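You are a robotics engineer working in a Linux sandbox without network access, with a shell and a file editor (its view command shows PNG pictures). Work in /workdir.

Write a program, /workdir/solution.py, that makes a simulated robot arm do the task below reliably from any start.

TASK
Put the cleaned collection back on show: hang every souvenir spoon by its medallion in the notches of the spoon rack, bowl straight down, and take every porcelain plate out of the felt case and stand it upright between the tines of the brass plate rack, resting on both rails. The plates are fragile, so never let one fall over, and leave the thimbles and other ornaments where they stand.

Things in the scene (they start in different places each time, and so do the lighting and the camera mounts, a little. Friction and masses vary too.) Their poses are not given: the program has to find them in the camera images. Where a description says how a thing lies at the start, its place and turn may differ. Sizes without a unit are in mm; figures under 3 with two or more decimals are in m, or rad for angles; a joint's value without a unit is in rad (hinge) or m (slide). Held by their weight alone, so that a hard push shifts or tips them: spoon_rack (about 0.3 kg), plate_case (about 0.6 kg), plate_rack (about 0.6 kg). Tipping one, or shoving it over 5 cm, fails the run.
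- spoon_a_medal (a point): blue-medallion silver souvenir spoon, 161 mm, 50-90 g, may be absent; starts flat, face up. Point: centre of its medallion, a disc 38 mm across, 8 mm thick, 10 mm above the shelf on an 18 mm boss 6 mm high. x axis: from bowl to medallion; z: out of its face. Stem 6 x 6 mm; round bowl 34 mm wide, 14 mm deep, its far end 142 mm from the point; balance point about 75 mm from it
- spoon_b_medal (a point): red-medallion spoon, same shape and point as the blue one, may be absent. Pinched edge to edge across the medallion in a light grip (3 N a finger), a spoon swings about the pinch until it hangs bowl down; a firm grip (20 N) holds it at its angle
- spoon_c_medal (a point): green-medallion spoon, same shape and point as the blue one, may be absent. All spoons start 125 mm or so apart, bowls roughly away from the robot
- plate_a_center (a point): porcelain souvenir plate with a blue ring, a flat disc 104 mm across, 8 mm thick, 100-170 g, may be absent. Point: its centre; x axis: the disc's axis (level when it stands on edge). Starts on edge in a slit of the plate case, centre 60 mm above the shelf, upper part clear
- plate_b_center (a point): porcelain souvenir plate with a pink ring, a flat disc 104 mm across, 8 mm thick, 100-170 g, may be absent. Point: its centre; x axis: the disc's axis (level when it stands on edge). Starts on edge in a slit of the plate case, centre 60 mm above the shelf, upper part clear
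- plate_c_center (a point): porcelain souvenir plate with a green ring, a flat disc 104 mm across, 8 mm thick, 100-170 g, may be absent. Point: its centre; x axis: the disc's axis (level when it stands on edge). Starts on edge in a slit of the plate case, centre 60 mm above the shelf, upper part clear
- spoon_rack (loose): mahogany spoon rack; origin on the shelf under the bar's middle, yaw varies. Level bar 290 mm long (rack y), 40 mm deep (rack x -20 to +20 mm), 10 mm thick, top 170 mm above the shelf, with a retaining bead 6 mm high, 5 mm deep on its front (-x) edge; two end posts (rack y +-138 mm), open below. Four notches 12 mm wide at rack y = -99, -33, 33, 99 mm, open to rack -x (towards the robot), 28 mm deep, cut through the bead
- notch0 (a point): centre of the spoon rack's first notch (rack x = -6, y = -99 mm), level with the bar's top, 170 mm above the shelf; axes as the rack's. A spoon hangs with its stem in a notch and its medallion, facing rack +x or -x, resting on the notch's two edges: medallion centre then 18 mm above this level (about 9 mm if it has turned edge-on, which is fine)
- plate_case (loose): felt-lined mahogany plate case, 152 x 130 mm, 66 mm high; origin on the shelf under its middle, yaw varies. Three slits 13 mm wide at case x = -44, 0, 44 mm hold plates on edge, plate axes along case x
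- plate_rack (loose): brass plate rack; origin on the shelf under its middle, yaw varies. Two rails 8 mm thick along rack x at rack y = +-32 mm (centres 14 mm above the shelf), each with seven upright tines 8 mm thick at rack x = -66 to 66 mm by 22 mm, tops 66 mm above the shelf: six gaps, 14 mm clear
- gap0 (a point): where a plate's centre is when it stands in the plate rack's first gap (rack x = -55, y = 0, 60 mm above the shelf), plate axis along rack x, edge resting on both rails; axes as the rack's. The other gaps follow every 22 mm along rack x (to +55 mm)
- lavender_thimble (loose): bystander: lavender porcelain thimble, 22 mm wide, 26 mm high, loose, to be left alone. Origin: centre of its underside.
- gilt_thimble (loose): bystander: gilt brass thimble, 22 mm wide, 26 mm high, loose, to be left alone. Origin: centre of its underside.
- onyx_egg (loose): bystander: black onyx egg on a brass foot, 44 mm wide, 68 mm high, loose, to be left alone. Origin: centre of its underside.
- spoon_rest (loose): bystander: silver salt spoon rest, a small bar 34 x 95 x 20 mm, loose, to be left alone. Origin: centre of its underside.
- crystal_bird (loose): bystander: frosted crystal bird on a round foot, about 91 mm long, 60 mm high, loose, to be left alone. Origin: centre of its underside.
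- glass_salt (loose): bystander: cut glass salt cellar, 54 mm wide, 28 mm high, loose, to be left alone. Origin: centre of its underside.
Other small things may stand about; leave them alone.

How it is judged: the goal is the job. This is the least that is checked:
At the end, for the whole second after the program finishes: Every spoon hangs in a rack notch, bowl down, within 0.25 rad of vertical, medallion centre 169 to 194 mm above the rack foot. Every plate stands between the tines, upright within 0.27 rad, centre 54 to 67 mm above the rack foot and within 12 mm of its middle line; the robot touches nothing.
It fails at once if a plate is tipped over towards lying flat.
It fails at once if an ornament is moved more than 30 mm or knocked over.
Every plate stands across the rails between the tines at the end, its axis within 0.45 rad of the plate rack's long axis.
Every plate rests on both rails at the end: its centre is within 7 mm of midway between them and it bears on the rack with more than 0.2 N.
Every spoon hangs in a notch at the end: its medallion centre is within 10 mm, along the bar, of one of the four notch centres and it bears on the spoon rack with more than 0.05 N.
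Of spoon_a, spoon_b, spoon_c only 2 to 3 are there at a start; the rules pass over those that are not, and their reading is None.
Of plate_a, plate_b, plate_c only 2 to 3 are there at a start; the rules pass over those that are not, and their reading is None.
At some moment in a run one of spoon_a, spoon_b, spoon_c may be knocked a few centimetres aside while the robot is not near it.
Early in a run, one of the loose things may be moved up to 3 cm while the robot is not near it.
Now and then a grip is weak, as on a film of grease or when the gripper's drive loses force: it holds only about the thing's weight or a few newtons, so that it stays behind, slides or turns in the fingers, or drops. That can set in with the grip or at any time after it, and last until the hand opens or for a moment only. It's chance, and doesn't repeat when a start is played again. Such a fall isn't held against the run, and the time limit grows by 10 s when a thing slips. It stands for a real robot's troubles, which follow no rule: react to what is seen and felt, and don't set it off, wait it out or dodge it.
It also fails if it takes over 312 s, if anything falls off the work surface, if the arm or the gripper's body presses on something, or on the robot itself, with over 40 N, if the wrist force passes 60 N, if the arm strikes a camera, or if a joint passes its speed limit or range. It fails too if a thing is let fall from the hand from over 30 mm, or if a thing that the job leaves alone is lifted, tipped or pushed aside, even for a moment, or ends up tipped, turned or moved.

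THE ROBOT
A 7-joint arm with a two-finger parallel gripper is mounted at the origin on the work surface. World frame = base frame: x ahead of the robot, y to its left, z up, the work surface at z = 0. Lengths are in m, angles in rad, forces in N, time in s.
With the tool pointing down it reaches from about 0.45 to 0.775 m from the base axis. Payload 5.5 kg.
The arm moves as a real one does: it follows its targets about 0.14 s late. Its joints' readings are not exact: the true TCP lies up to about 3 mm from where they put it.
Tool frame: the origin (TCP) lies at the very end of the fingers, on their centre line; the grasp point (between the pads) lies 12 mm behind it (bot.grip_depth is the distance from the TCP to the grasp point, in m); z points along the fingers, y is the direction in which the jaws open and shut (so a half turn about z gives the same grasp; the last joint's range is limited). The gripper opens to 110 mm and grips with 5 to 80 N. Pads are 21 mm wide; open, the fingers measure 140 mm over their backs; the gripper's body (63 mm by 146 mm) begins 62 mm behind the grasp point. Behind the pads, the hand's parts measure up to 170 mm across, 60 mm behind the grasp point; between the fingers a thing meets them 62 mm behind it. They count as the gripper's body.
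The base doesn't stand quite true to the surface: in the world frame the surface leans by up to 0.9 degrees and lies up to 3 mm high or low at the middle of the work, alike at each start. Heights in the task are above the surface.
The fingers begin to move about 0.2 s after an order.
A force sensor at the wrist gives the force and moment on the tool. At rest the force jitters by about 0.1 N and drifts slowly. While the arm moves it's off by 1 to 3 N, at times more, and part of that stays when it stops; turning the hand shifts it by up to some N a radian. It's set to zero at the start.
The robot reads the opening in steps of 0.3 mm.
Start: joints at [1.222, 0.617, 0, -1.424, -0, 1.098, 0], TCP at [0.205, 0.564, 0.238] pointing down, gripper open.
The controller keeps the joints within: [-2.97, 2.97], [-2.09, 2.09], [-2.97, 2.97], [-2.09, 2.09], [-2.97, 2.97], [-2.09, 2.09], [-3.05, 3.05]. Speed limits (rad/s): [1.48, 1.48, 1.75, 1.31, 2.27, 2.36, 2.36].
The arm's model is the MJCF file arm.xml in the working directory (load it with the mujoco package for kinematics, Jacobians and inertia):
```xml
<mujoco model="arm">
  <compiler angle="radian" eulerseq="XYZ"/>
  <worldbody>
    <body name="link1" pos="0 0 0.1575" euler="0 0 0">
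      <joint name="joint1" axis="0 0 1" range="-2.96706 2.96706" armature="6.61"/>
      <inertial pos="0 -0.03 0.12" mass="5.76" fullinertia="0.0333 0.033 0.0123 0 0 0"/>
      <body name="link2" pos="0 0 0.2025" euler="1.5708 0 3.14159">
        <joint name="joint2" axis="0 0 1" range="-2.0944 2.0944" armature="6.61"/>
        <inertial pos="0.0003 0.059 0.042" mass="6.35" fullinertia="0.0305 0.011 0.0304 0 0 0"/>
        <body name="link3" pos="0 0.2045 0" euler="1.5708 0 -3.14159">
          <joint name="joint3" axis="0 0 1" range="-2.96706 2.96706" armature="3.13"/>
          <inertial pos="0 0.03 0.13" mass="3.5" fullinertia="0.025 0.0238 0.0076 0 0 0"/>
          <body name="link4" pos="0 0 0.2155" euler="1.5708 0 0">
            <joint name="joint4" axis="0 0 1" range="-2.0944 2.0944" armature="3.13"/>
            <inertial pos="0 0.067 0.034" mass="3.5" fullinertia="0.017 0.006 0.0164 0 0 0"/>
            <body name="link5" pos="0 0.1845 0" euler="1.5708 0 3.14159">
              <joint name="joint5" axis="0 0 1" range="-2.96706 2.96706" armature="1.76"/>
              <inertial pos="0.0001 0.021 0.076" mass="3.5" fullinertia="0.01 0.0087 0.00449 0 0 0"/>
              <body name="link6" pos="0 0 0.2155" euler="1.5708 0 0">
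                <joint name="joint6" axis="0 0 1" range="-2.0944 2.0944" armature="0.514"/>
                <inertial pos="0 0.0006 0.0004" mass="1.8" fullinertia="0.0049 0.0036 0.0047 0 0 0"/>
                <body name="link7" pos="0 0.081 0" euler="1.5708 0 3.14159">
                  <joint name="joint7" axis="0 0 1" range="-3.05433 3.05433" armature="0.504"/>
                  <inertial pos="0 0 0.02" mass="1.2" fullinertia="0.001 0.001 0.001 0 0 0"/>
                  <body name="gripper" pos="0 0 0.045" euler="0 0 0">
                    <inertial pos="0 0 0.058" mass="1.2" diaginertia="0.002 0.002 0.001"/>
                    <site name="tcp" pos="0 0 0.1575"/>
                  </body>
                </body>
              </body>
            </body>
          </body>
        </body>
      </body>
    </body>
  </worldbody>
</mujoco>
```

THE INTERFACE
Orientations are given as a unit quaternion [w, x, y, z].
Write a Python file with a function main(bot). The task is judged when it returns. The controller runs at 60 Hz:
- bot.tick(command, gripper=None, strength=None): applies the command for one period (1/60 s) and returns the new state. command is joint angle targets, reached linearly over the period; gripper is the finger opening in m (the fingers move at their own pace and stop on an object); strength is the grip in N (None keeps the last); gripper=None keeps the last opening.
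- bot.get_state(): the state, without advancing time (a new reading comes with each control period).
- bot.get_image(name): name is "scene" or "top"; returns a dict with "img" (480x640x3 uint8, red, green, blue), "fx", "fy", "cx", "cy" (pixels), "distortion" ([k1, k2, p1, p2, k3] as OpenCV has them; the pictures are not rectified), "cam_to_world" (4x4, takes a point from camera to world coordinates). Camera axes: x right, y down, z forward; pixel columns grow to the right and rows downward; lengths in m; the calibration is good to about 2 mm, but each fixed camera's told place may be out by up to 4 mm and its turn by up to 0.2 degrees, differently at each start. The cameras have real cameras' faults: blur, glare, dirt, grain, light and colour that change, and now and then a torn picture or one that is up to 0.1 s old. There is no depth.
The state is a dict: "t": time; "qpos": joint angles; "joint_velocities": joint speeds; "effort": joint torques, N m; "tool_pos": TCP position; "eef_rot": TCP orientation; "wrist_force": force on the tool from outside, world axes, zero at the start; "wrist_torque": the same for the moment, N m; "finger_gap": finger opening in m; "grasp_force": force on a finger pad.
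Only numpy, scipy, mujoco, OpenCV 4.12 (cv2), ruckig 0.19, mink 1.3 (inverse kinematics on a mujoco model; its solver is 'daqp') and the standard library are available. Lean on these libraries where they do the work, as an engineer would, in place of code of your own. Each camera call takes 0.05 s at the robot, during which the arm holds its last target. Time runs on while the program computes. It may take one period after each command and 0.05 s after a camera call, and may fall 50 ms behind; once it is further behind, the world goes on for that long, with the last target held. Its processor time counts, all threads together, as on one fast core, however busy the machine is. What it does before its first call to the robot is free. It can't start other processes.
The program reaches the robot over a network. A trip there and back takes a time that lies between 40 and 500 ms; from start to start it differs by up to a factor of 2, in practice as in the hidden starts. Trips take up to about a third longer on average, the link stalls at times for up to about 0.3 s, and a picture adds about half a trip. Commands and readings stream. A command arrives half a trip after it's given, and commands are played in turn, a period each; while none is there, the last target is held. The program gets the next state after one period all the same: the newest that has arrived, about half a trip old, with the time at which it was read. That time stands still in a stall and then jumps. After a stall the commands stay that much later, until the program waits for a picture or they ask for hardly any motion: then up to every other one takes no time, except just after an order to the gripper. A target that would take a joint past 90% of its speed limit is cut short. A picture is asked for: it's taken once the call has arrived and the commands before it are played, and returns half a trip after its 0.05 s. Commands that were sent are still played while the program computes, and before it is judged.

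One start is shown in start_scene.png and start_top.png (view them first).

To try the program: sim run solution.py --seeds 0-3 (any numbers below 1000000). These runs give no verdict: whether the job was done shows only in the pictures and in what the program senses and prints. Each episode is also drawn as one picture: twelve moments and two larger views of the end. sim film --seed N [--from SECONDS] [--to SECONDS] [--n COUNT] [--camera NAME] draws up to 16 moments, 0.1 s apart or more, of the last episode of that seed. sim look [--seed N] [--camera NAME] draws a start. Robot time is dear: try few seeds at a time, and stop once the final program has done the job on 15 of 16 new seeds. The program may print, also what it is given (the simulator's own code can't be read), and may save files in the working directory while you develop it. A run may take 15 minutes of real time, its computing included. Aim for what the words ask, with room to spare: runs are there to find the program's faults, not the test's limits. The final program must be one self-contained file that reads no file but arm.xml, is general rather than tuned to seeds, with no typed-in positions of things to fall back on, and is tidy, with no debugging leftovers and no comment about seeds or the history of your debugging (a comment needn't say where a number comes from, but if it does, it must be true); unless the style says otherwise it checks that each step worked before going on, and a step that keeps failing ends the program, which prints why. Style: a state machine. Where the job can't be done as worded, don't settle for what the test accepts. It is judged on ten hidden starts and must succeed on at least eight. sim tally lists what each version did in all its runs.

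View /workdir/start_scene.png

View /workdir/start_top.png

```bash
cd /workdir; ls -la; sim --help; sim run --help; sim film --help; sim look --help; nproc; python -V
```

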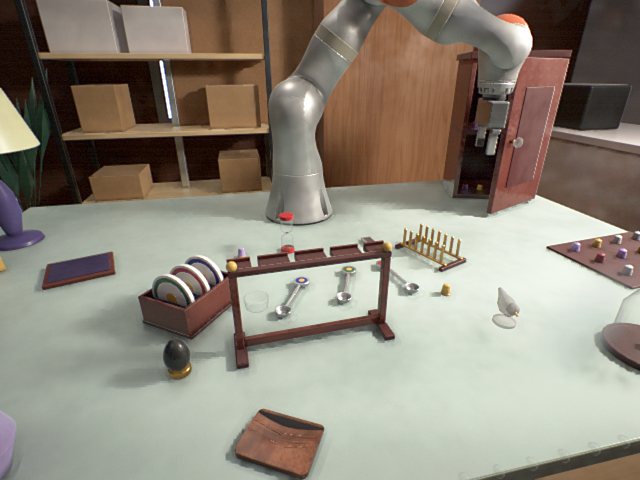

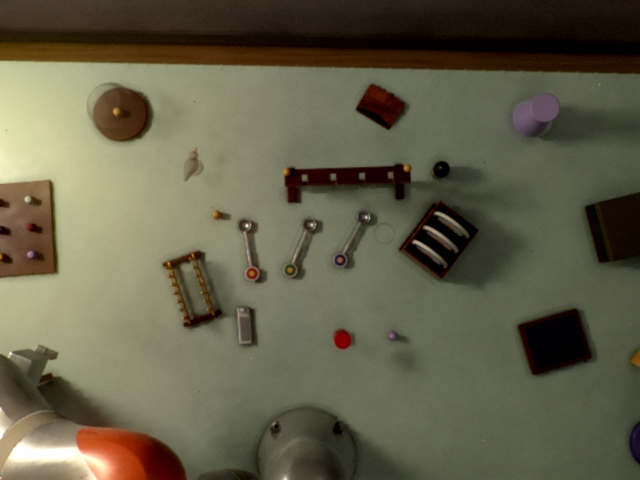

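```text
total 832
drwxr-xr-x  3 agent agent   4096 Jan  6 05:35 .
drwxr-xr-x 23 root  root    4096 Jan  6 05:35 ..
-rw-r--r--  1 agent agent   2241 Jan  1  1970 arm.xml
drwxr-xr-x  2 agent agent   4096 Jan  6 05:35 pics
-rw-r--r--  1 agent agent 430728 Jan  1  1970 start_scene.png
-rw-r--r--  1 agent agent 398787 Jan  1  1970 start_top.png
usage: sim [-h] {run,look,film,tally} ...

positional arguments:
  {run,look,film,tally}

options:
  -h, --help            show this help message and exit
usage: sim run [-h] [--seeds SEEDS] [--film] program

positional arguments:
  program

options:
  -h, --help     show this help message and exit
  --seeds SEEDS
  --film
usage: sim film [-h] [--seed SEED] [--from START] [--to STOP] [--n N]
                [--camera CAMERA]

options:
  -h, --help       show this help message and exit
  --seed SEED
  --from START
  --to STOP
  --n N
  --camera CAMERA
usage: sim look [-h] [--seed SEED] [--camera CAMERA]

options:
  -h, --help       show this help message and exit
  --seed SEED
  --camera CAMERA
4
Python 3.13.15
```

```bash
cd /workdir; mkdir -p data; cat > grab.py <<'E'
import numpy as np, pickle, time, os
def main(bot):
    out={'scene':[], 'top':[]}
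    s=bot.get_state(); print(s)
    for i in range(4):
        for n in out:
            out[n].append(bot.get_image(n)); print(n,bot.get_state()['t'])
    for n in out: print({k:v for k,v in out[n][0].items() if k!='img'})
    print([a for a in dir(bot) if not a.startswith('_')])
    fn='data/g_%d.pkl'%time.time_ns(); print('FILE',fn)
    pickle.dump(out,open(fn,'wb'))
E
time sim run grab.py --seeds 0-1; ls pics data; sim look --seed 2
```

```text
seed 0: ran (2.98 s)
  peaks (forces smoothed over 0.04 s; joint_speed as a share of its limit): {'wrist_N': 0.03, 'joint_speed': 0.0}
  printed:
    {'t': 0.0, 'qpos': array([ 1.22199803e+00,  6.17299178e-01,  3.72371198e-06, -1.42439889e+00,
           -6.70327710e-08,  1.09829301e+00,  3.57347708e-06]), 'joint_velocities': array([-5.72905887e-04, -4.51865980e-04, -4.95225364e-04, -9.33743600e-05,
            3.56340555e-04,  1.41377339e-03,  3.19451278e-05]), 'effort': array([-5.24347202e-01, -6.04044083e+01, -7.52504760e-01,  2.46916135e+01,
           -6.77819133e-01,  6.28527278e-03,  5.03152678e-02]), 'tool_pos': array([0.20506903, 0.56389797, 0.23751114]), 'eef_rot': array([ 6.55303697e-04, -5.73685623e-01,  8.19075189e-01,  4.60261786e-04]), 'wrist_force': array([0., 0., 0.]), 'wrist_torque': array([-0.00268271, -0.00173528, -0.00403522]), 'grasp_force': 0.0, 'finger_gap': 0.11036}
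    scene 0.1417
    top 0.3833
    scene 0.575
    top 0.8167
    scene 1.025
    top 1.225
    scene 1.4333
    top 1.625
    {'fx': 367.67999999999995, 'fy': 367.67999999999995, 'cx': 319.5, 'cy': 239.5, 'distortion': array([0., 0., 0., 0., 0.]), 'cam_to_world': array([[ 0.20273123,  0.45552899, -0.8668295 ,  1.22558264],
           [ 0.97916591, -0.08383069,  0.1849501 , -0.1709922 ],
           [ 0.01158322, -0.88626506, -0.46303356,  0.49229108],
           [ 0.        ,  0.        ,  0.        ,  1.        ]])}
    {'fx': 614.5333333333333, 'fy': 614.5333333333333, 'cx': 326.0333333333333, 'cy': 254.4333333333333, 'distortion': array([-0.0057,  0.    ,  0.    ,  0.    ,  0.    ]), 'cam_to_world': array([[-0.0059468 , -0.99795971,  0.06356928,  0.43615483],
           [-0.99996081,  0.00635154,  0.00616672, -0.04262414],
           [-0.0065579 , -0.06353012, -0.99795837,  1.55775588],
           [ 0.        ,  0.        ,  0.        ,  1.        ]])}
    ['PlanningError', 'get_image', 'get_state', 'grip_depth', 'tick']
    FILE data/g_1799215734889742583.pkl
seed 1: ran (2.59 s)
  peaks (forces smoothed over 0.04 s; joint_speed as a share of its limit): {'wrist_N': 0.03, 'joint_speed': 0.0}
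  printed:
    {'t': 0.0, 'qpos': array([ 1.22200037e+00,  6.17301326e-01,  4.55509639e-07, -1.42440122e+00,
            5.94973808e-07,  1.09829921e+00, -1.05859823e-06]), 'joint_velocities': array([-0.00048302, -0.00022358,  0.00067754,  0.0004384 ,  0.0004335 ,
            0.00094719,  0.00020805]), 'effort': array([-5.16996799e-01, -6.03497143e+01, -7.26211371e-01,  2.47567206e+01,
           -6.29098431e-01,  2.72915924e-02,  4.94589072e-02]), 'tool_pos': array([0.20506821, 0.56389496, 0.23750901]), 'eef_rot': array([ 6.51304852e-04, -5.73687268e-01,  8.19074042e-01,  4.56663721e-04]), 'wrist_force': array([0., 0., 0.]), 'wrist_torque': array([ 0.00398199, -0.00911062,  0.00269547]), 'grasp_force': 0.0, 'finger_gap': 0.11036}
    scene 0.1167
    top 0.3
    scene 0.4583
    top 0.625
    scene 0.7833
    top 0.9417
    scene 1.0917
    top 1.2583
    {'fx': 367.67999999999995, 'fy': 367.67999999999995, 'cx': 319.5, 'cy': 239.5, 'distortion': array([0., 0., 0., 0., 0.]), 'cam_to_world': array([[ 0.24150413,  0.41636148, -0.87653801,  1.22731264],
           [ 0.97028893, -0.08995485,  0.22460526, -0.19269455],
           [ 0.01466813, -0.90473822, -0.4257154 ,  0.45564531],
           [ 0.        ,  0.        ,  0.        ,  1.        ]])}
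    {'fx': 614.5333333333333, 'fy': 614.5333333333333, 'cx': 326.0333333333333, 'cy': 254.4333333333333, 'distortion': array([-0.0057,  0.    ,  0.    ,  0.    ,  0.    ]), 'cam_to_world': array([[-0.02024992, -0.99726657,  0.07105863,  0.42124559],
           [-0.99974649,  0.02089747,  0.00838131, -0.03299036],
           [-0.00984335, -0.0708709 , -0.99743693,  1.5805631 ],
           [ 0.        ,  0.        ,  0.        ,  1.        ]])}
    ['PlanningError', 'get_image', 'get_state', 'grip_depth', 'tick']
    FILE data/g_1799215735035490587.pkl
2 run
data:
g_1799215734889742583.pkl
g_1799215735035490587.pkl

pics:
picture: /workdir/pics/look_1.png

real	0m6.867s
user	0m0.019s
sys	0m0.011s
```

```bash
cd /workdir; rm data/*; sed -i '/print(s)/s/; print(s)//; s/; print(n,bot.get_state()\[.t.\])//; /print({k/d; /dir(bot)/d' grab.py; cat > collect.sh <<'E'
sim run grab.py --seeds $1 | awk '/^seed/{s=$2; sub(":","",s)} /FILE/{print "mv",$2,"data/s"s".pkl"}' | sh
E
sh collect.sh 0-23; ls data pics; cat > mont.py <<'E'
import pickle,cv2,numpy as np
for n in ['top','scene']:
  for p in range(2):
    ims=[]
    for s in range(p*6,p*6+6):
        d=pickle.load(open(f'data/s{s}.pkl','rb'))
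        im=np.median([x['img'] for x in d[n]],0).astype(np.uint8)
        im=im[110:380,110:530] if n=='top' else im[150:420,110:530]
        ims.append(cv2.resize(im,None,fx=2,fy=2,interpolation=cv2.INTER_CUBIC))
    cv2.imwrite(f'pics/m_{n}{p}.png',np.vstack([np.hstack(ims[i:i+2]) for i in (0,2,4)])[...,::-1])
E
python mont.py
```

View /workdir/pics/m_top0.png

View /workdir/pics/m_scene0.png

View /workdir/pics/m_top1.png

View /workdir/pics/m_scene1.png

```text
data:
s0.pkl
s1.pkl
s10.pkl
s11.pkl
s12.pkl
s13.pkl
s14.pkl
s15.pkl
s16.pkl
s17.pkl
s18.pkl
s19.pkl
s2.pkl
s20.pkl
s21.pkl
s22.pkl
s23.pkl
s3.pkl
s4.pkl
s5.pkl
s6.pkl
s7.pkl
s8.pkl
s9.pkl

pics:
look_1.png
```

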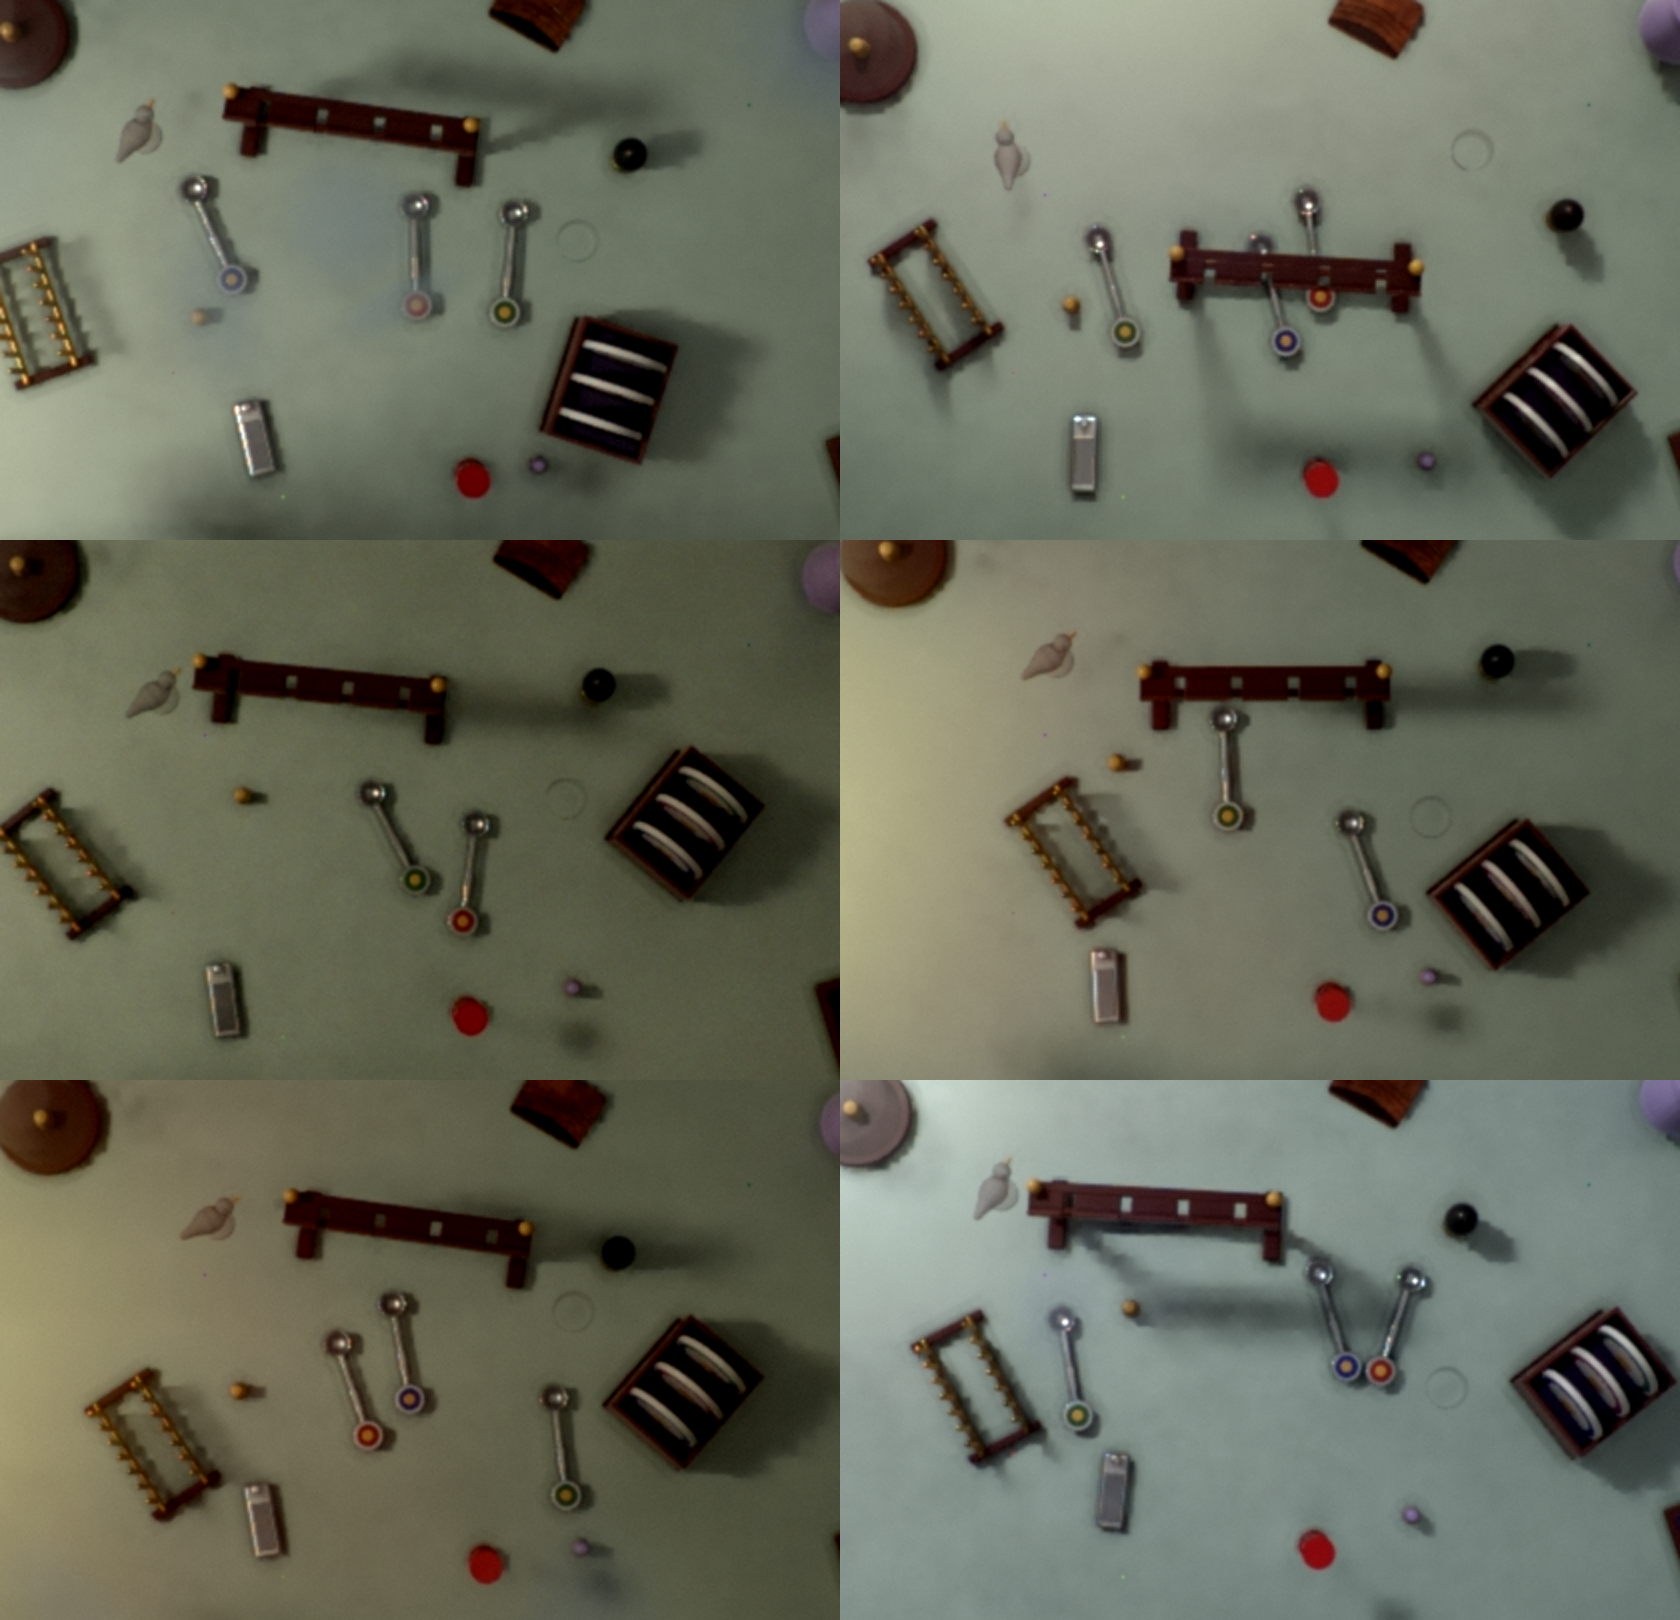

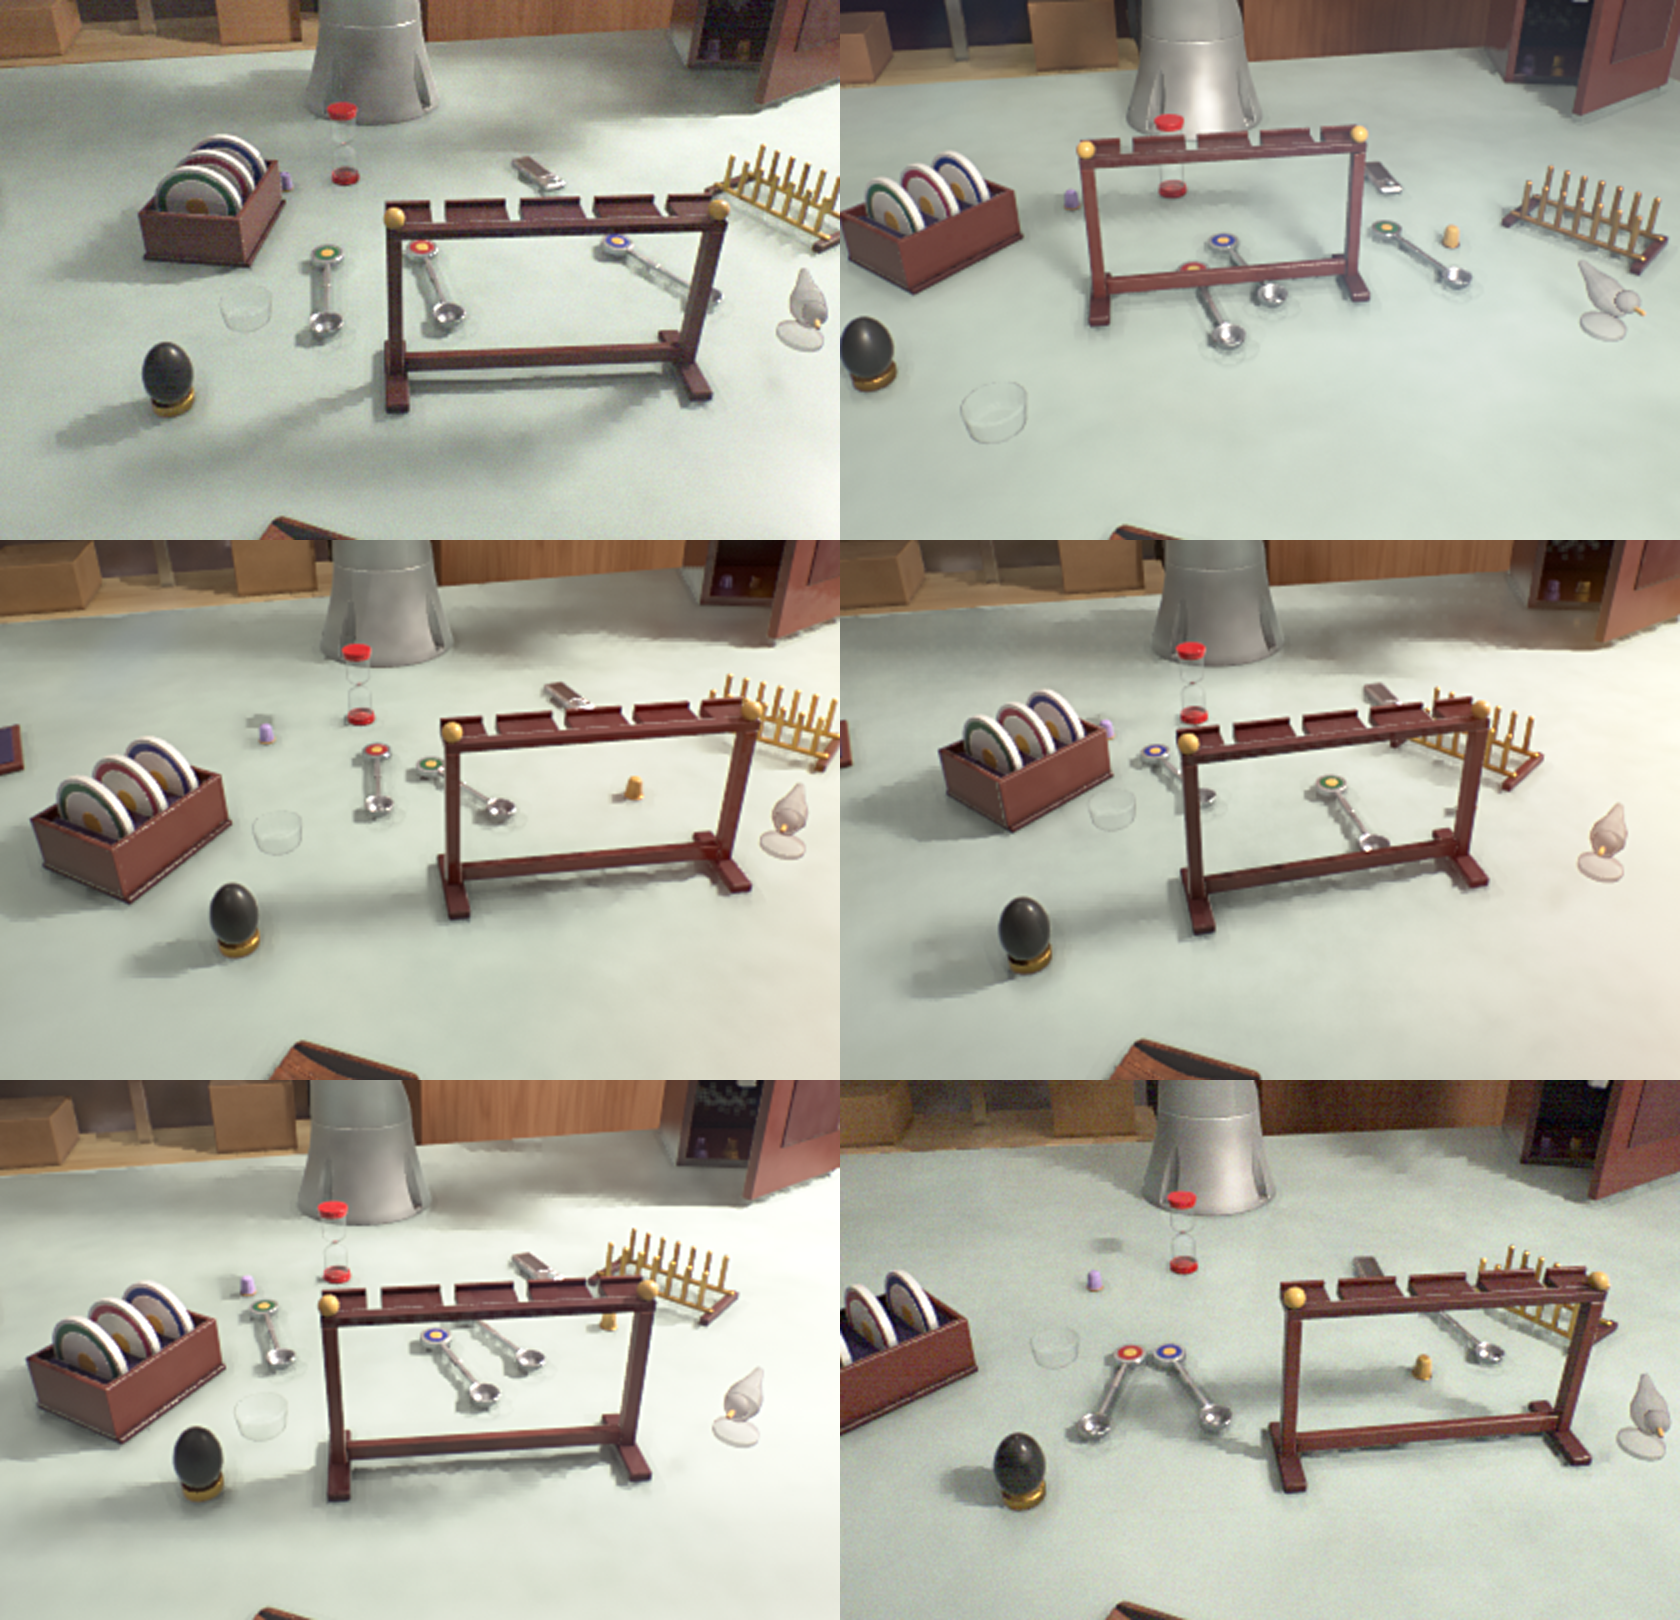

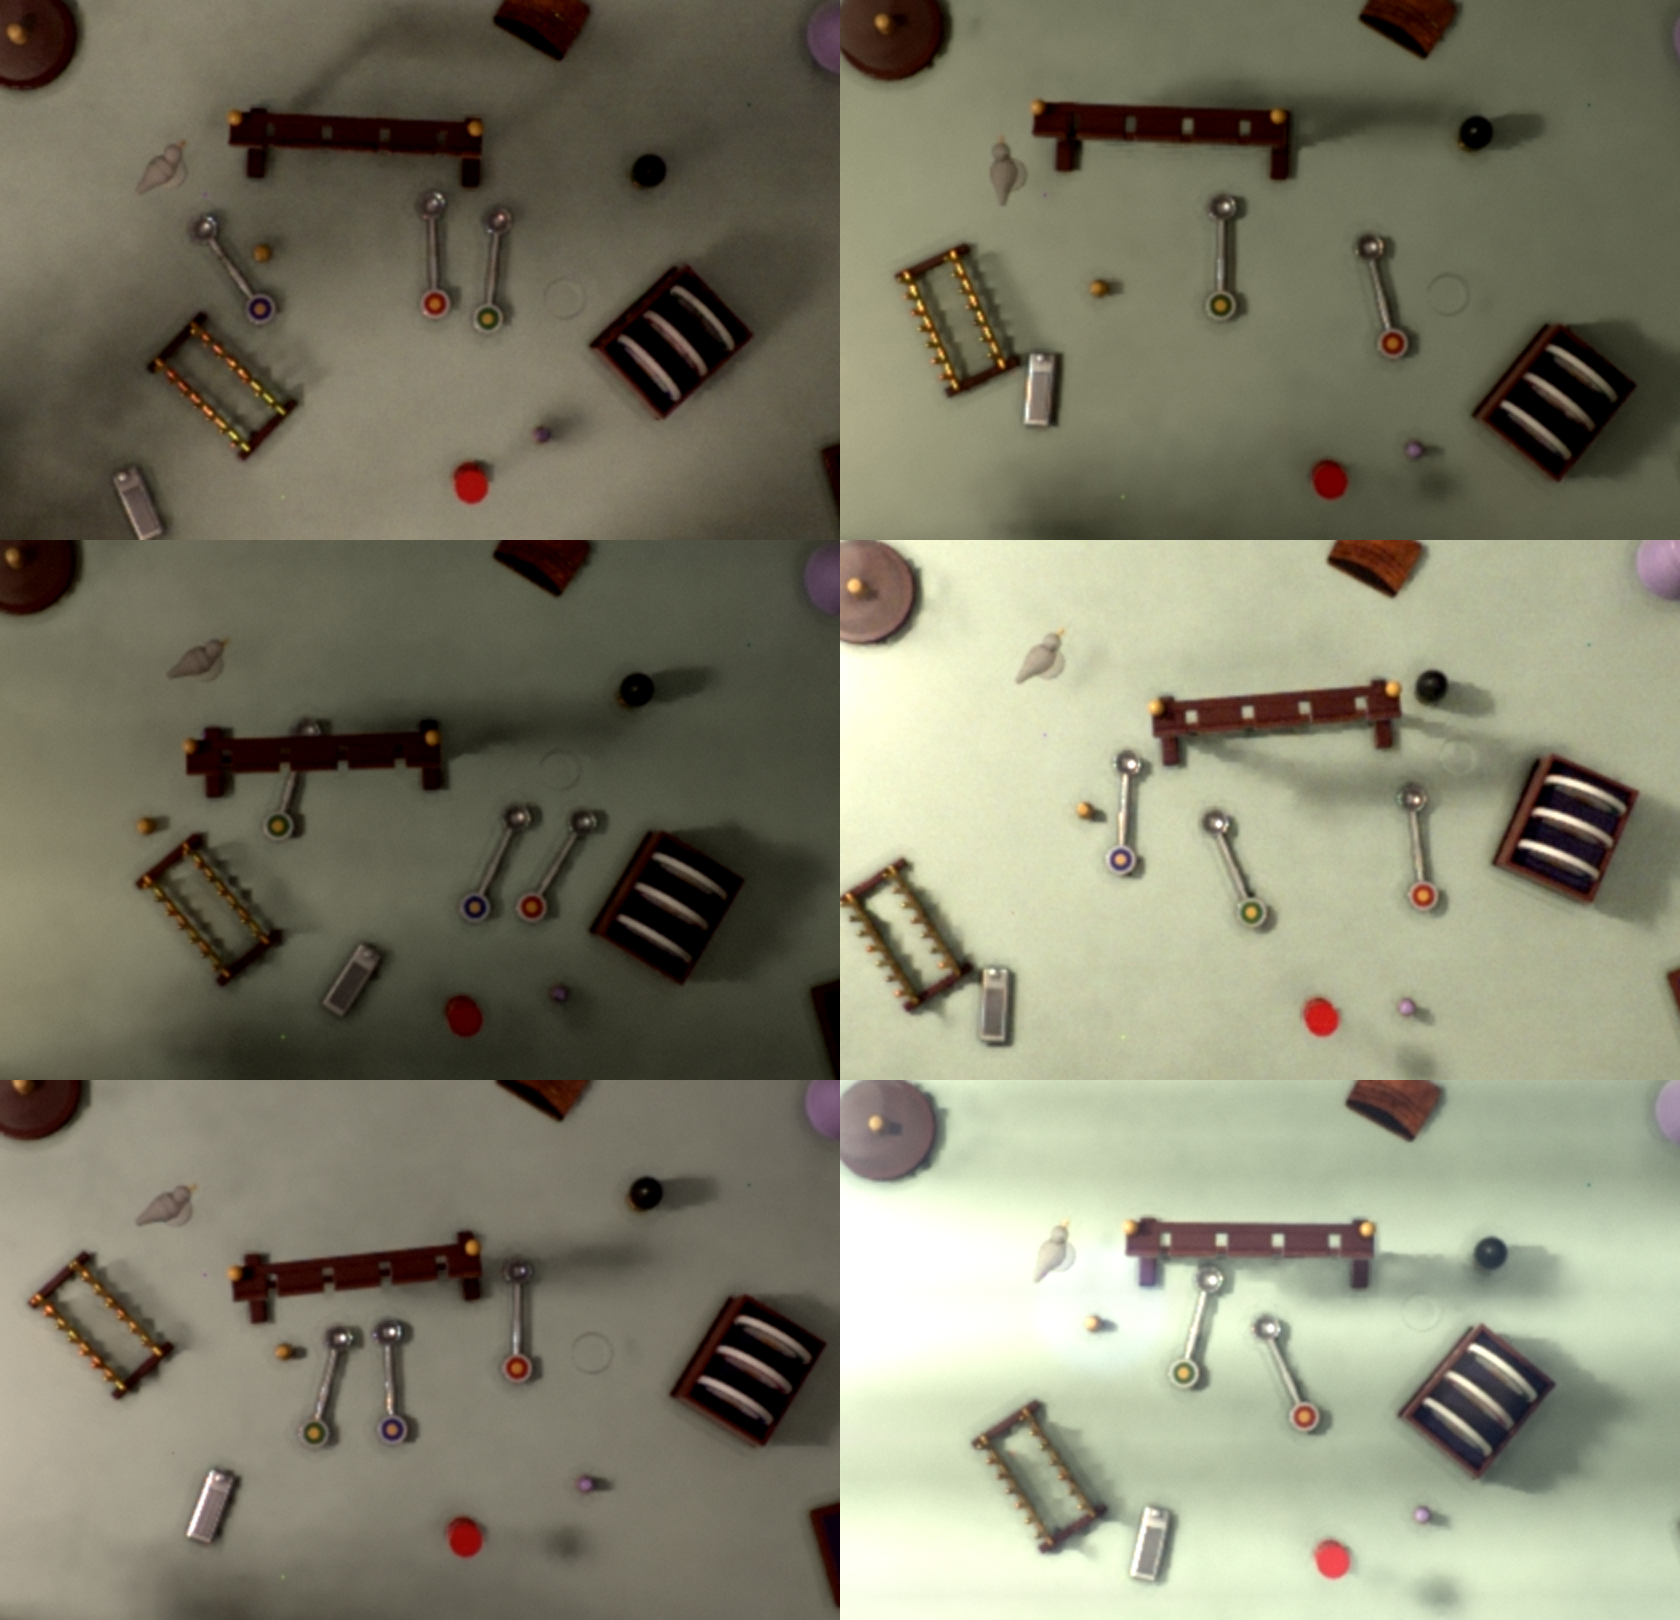

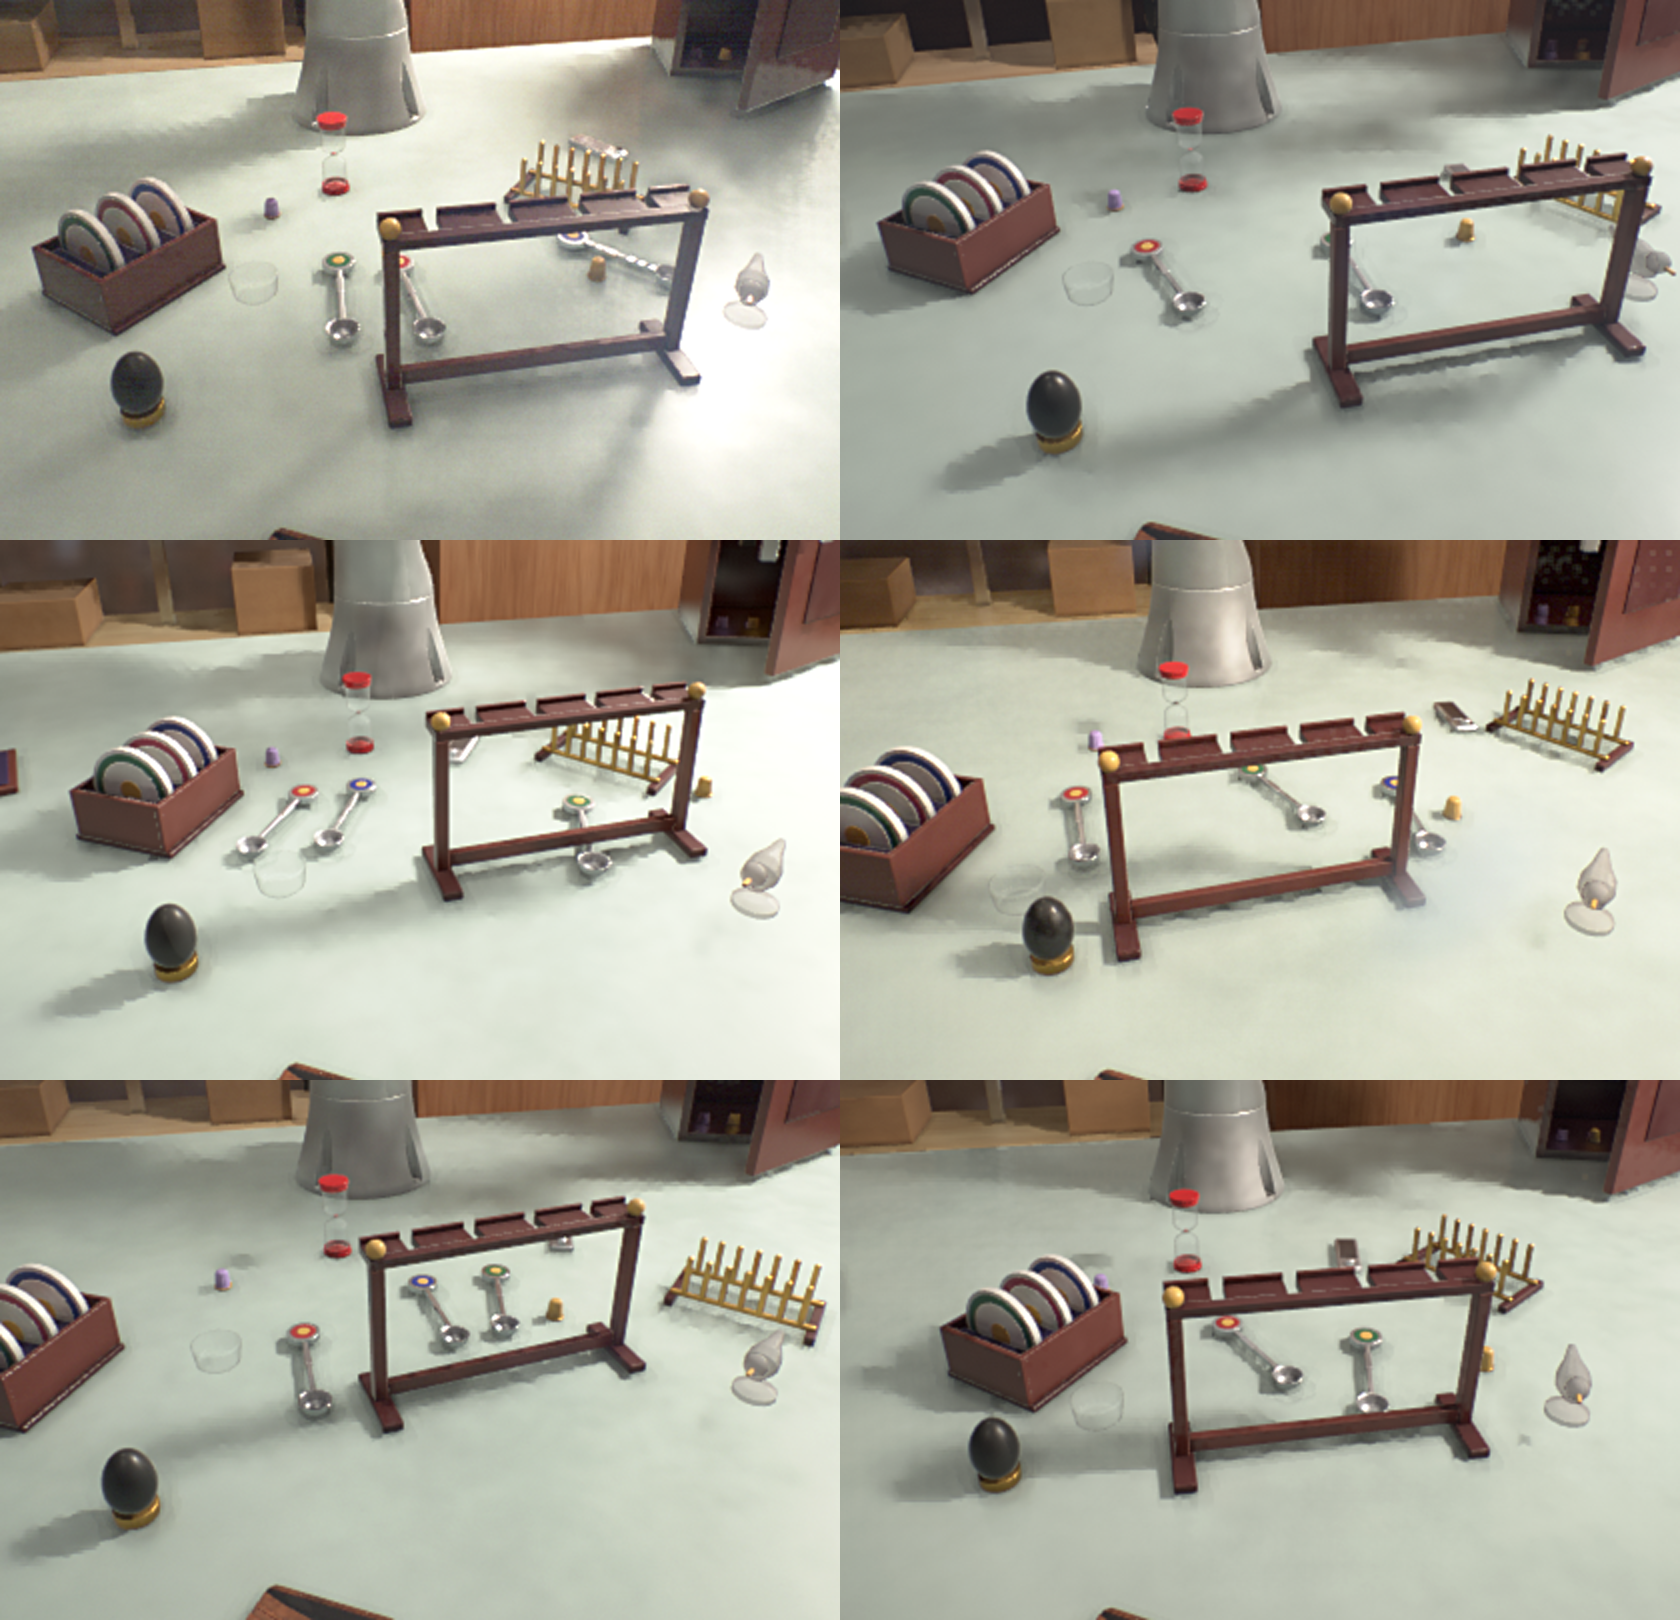

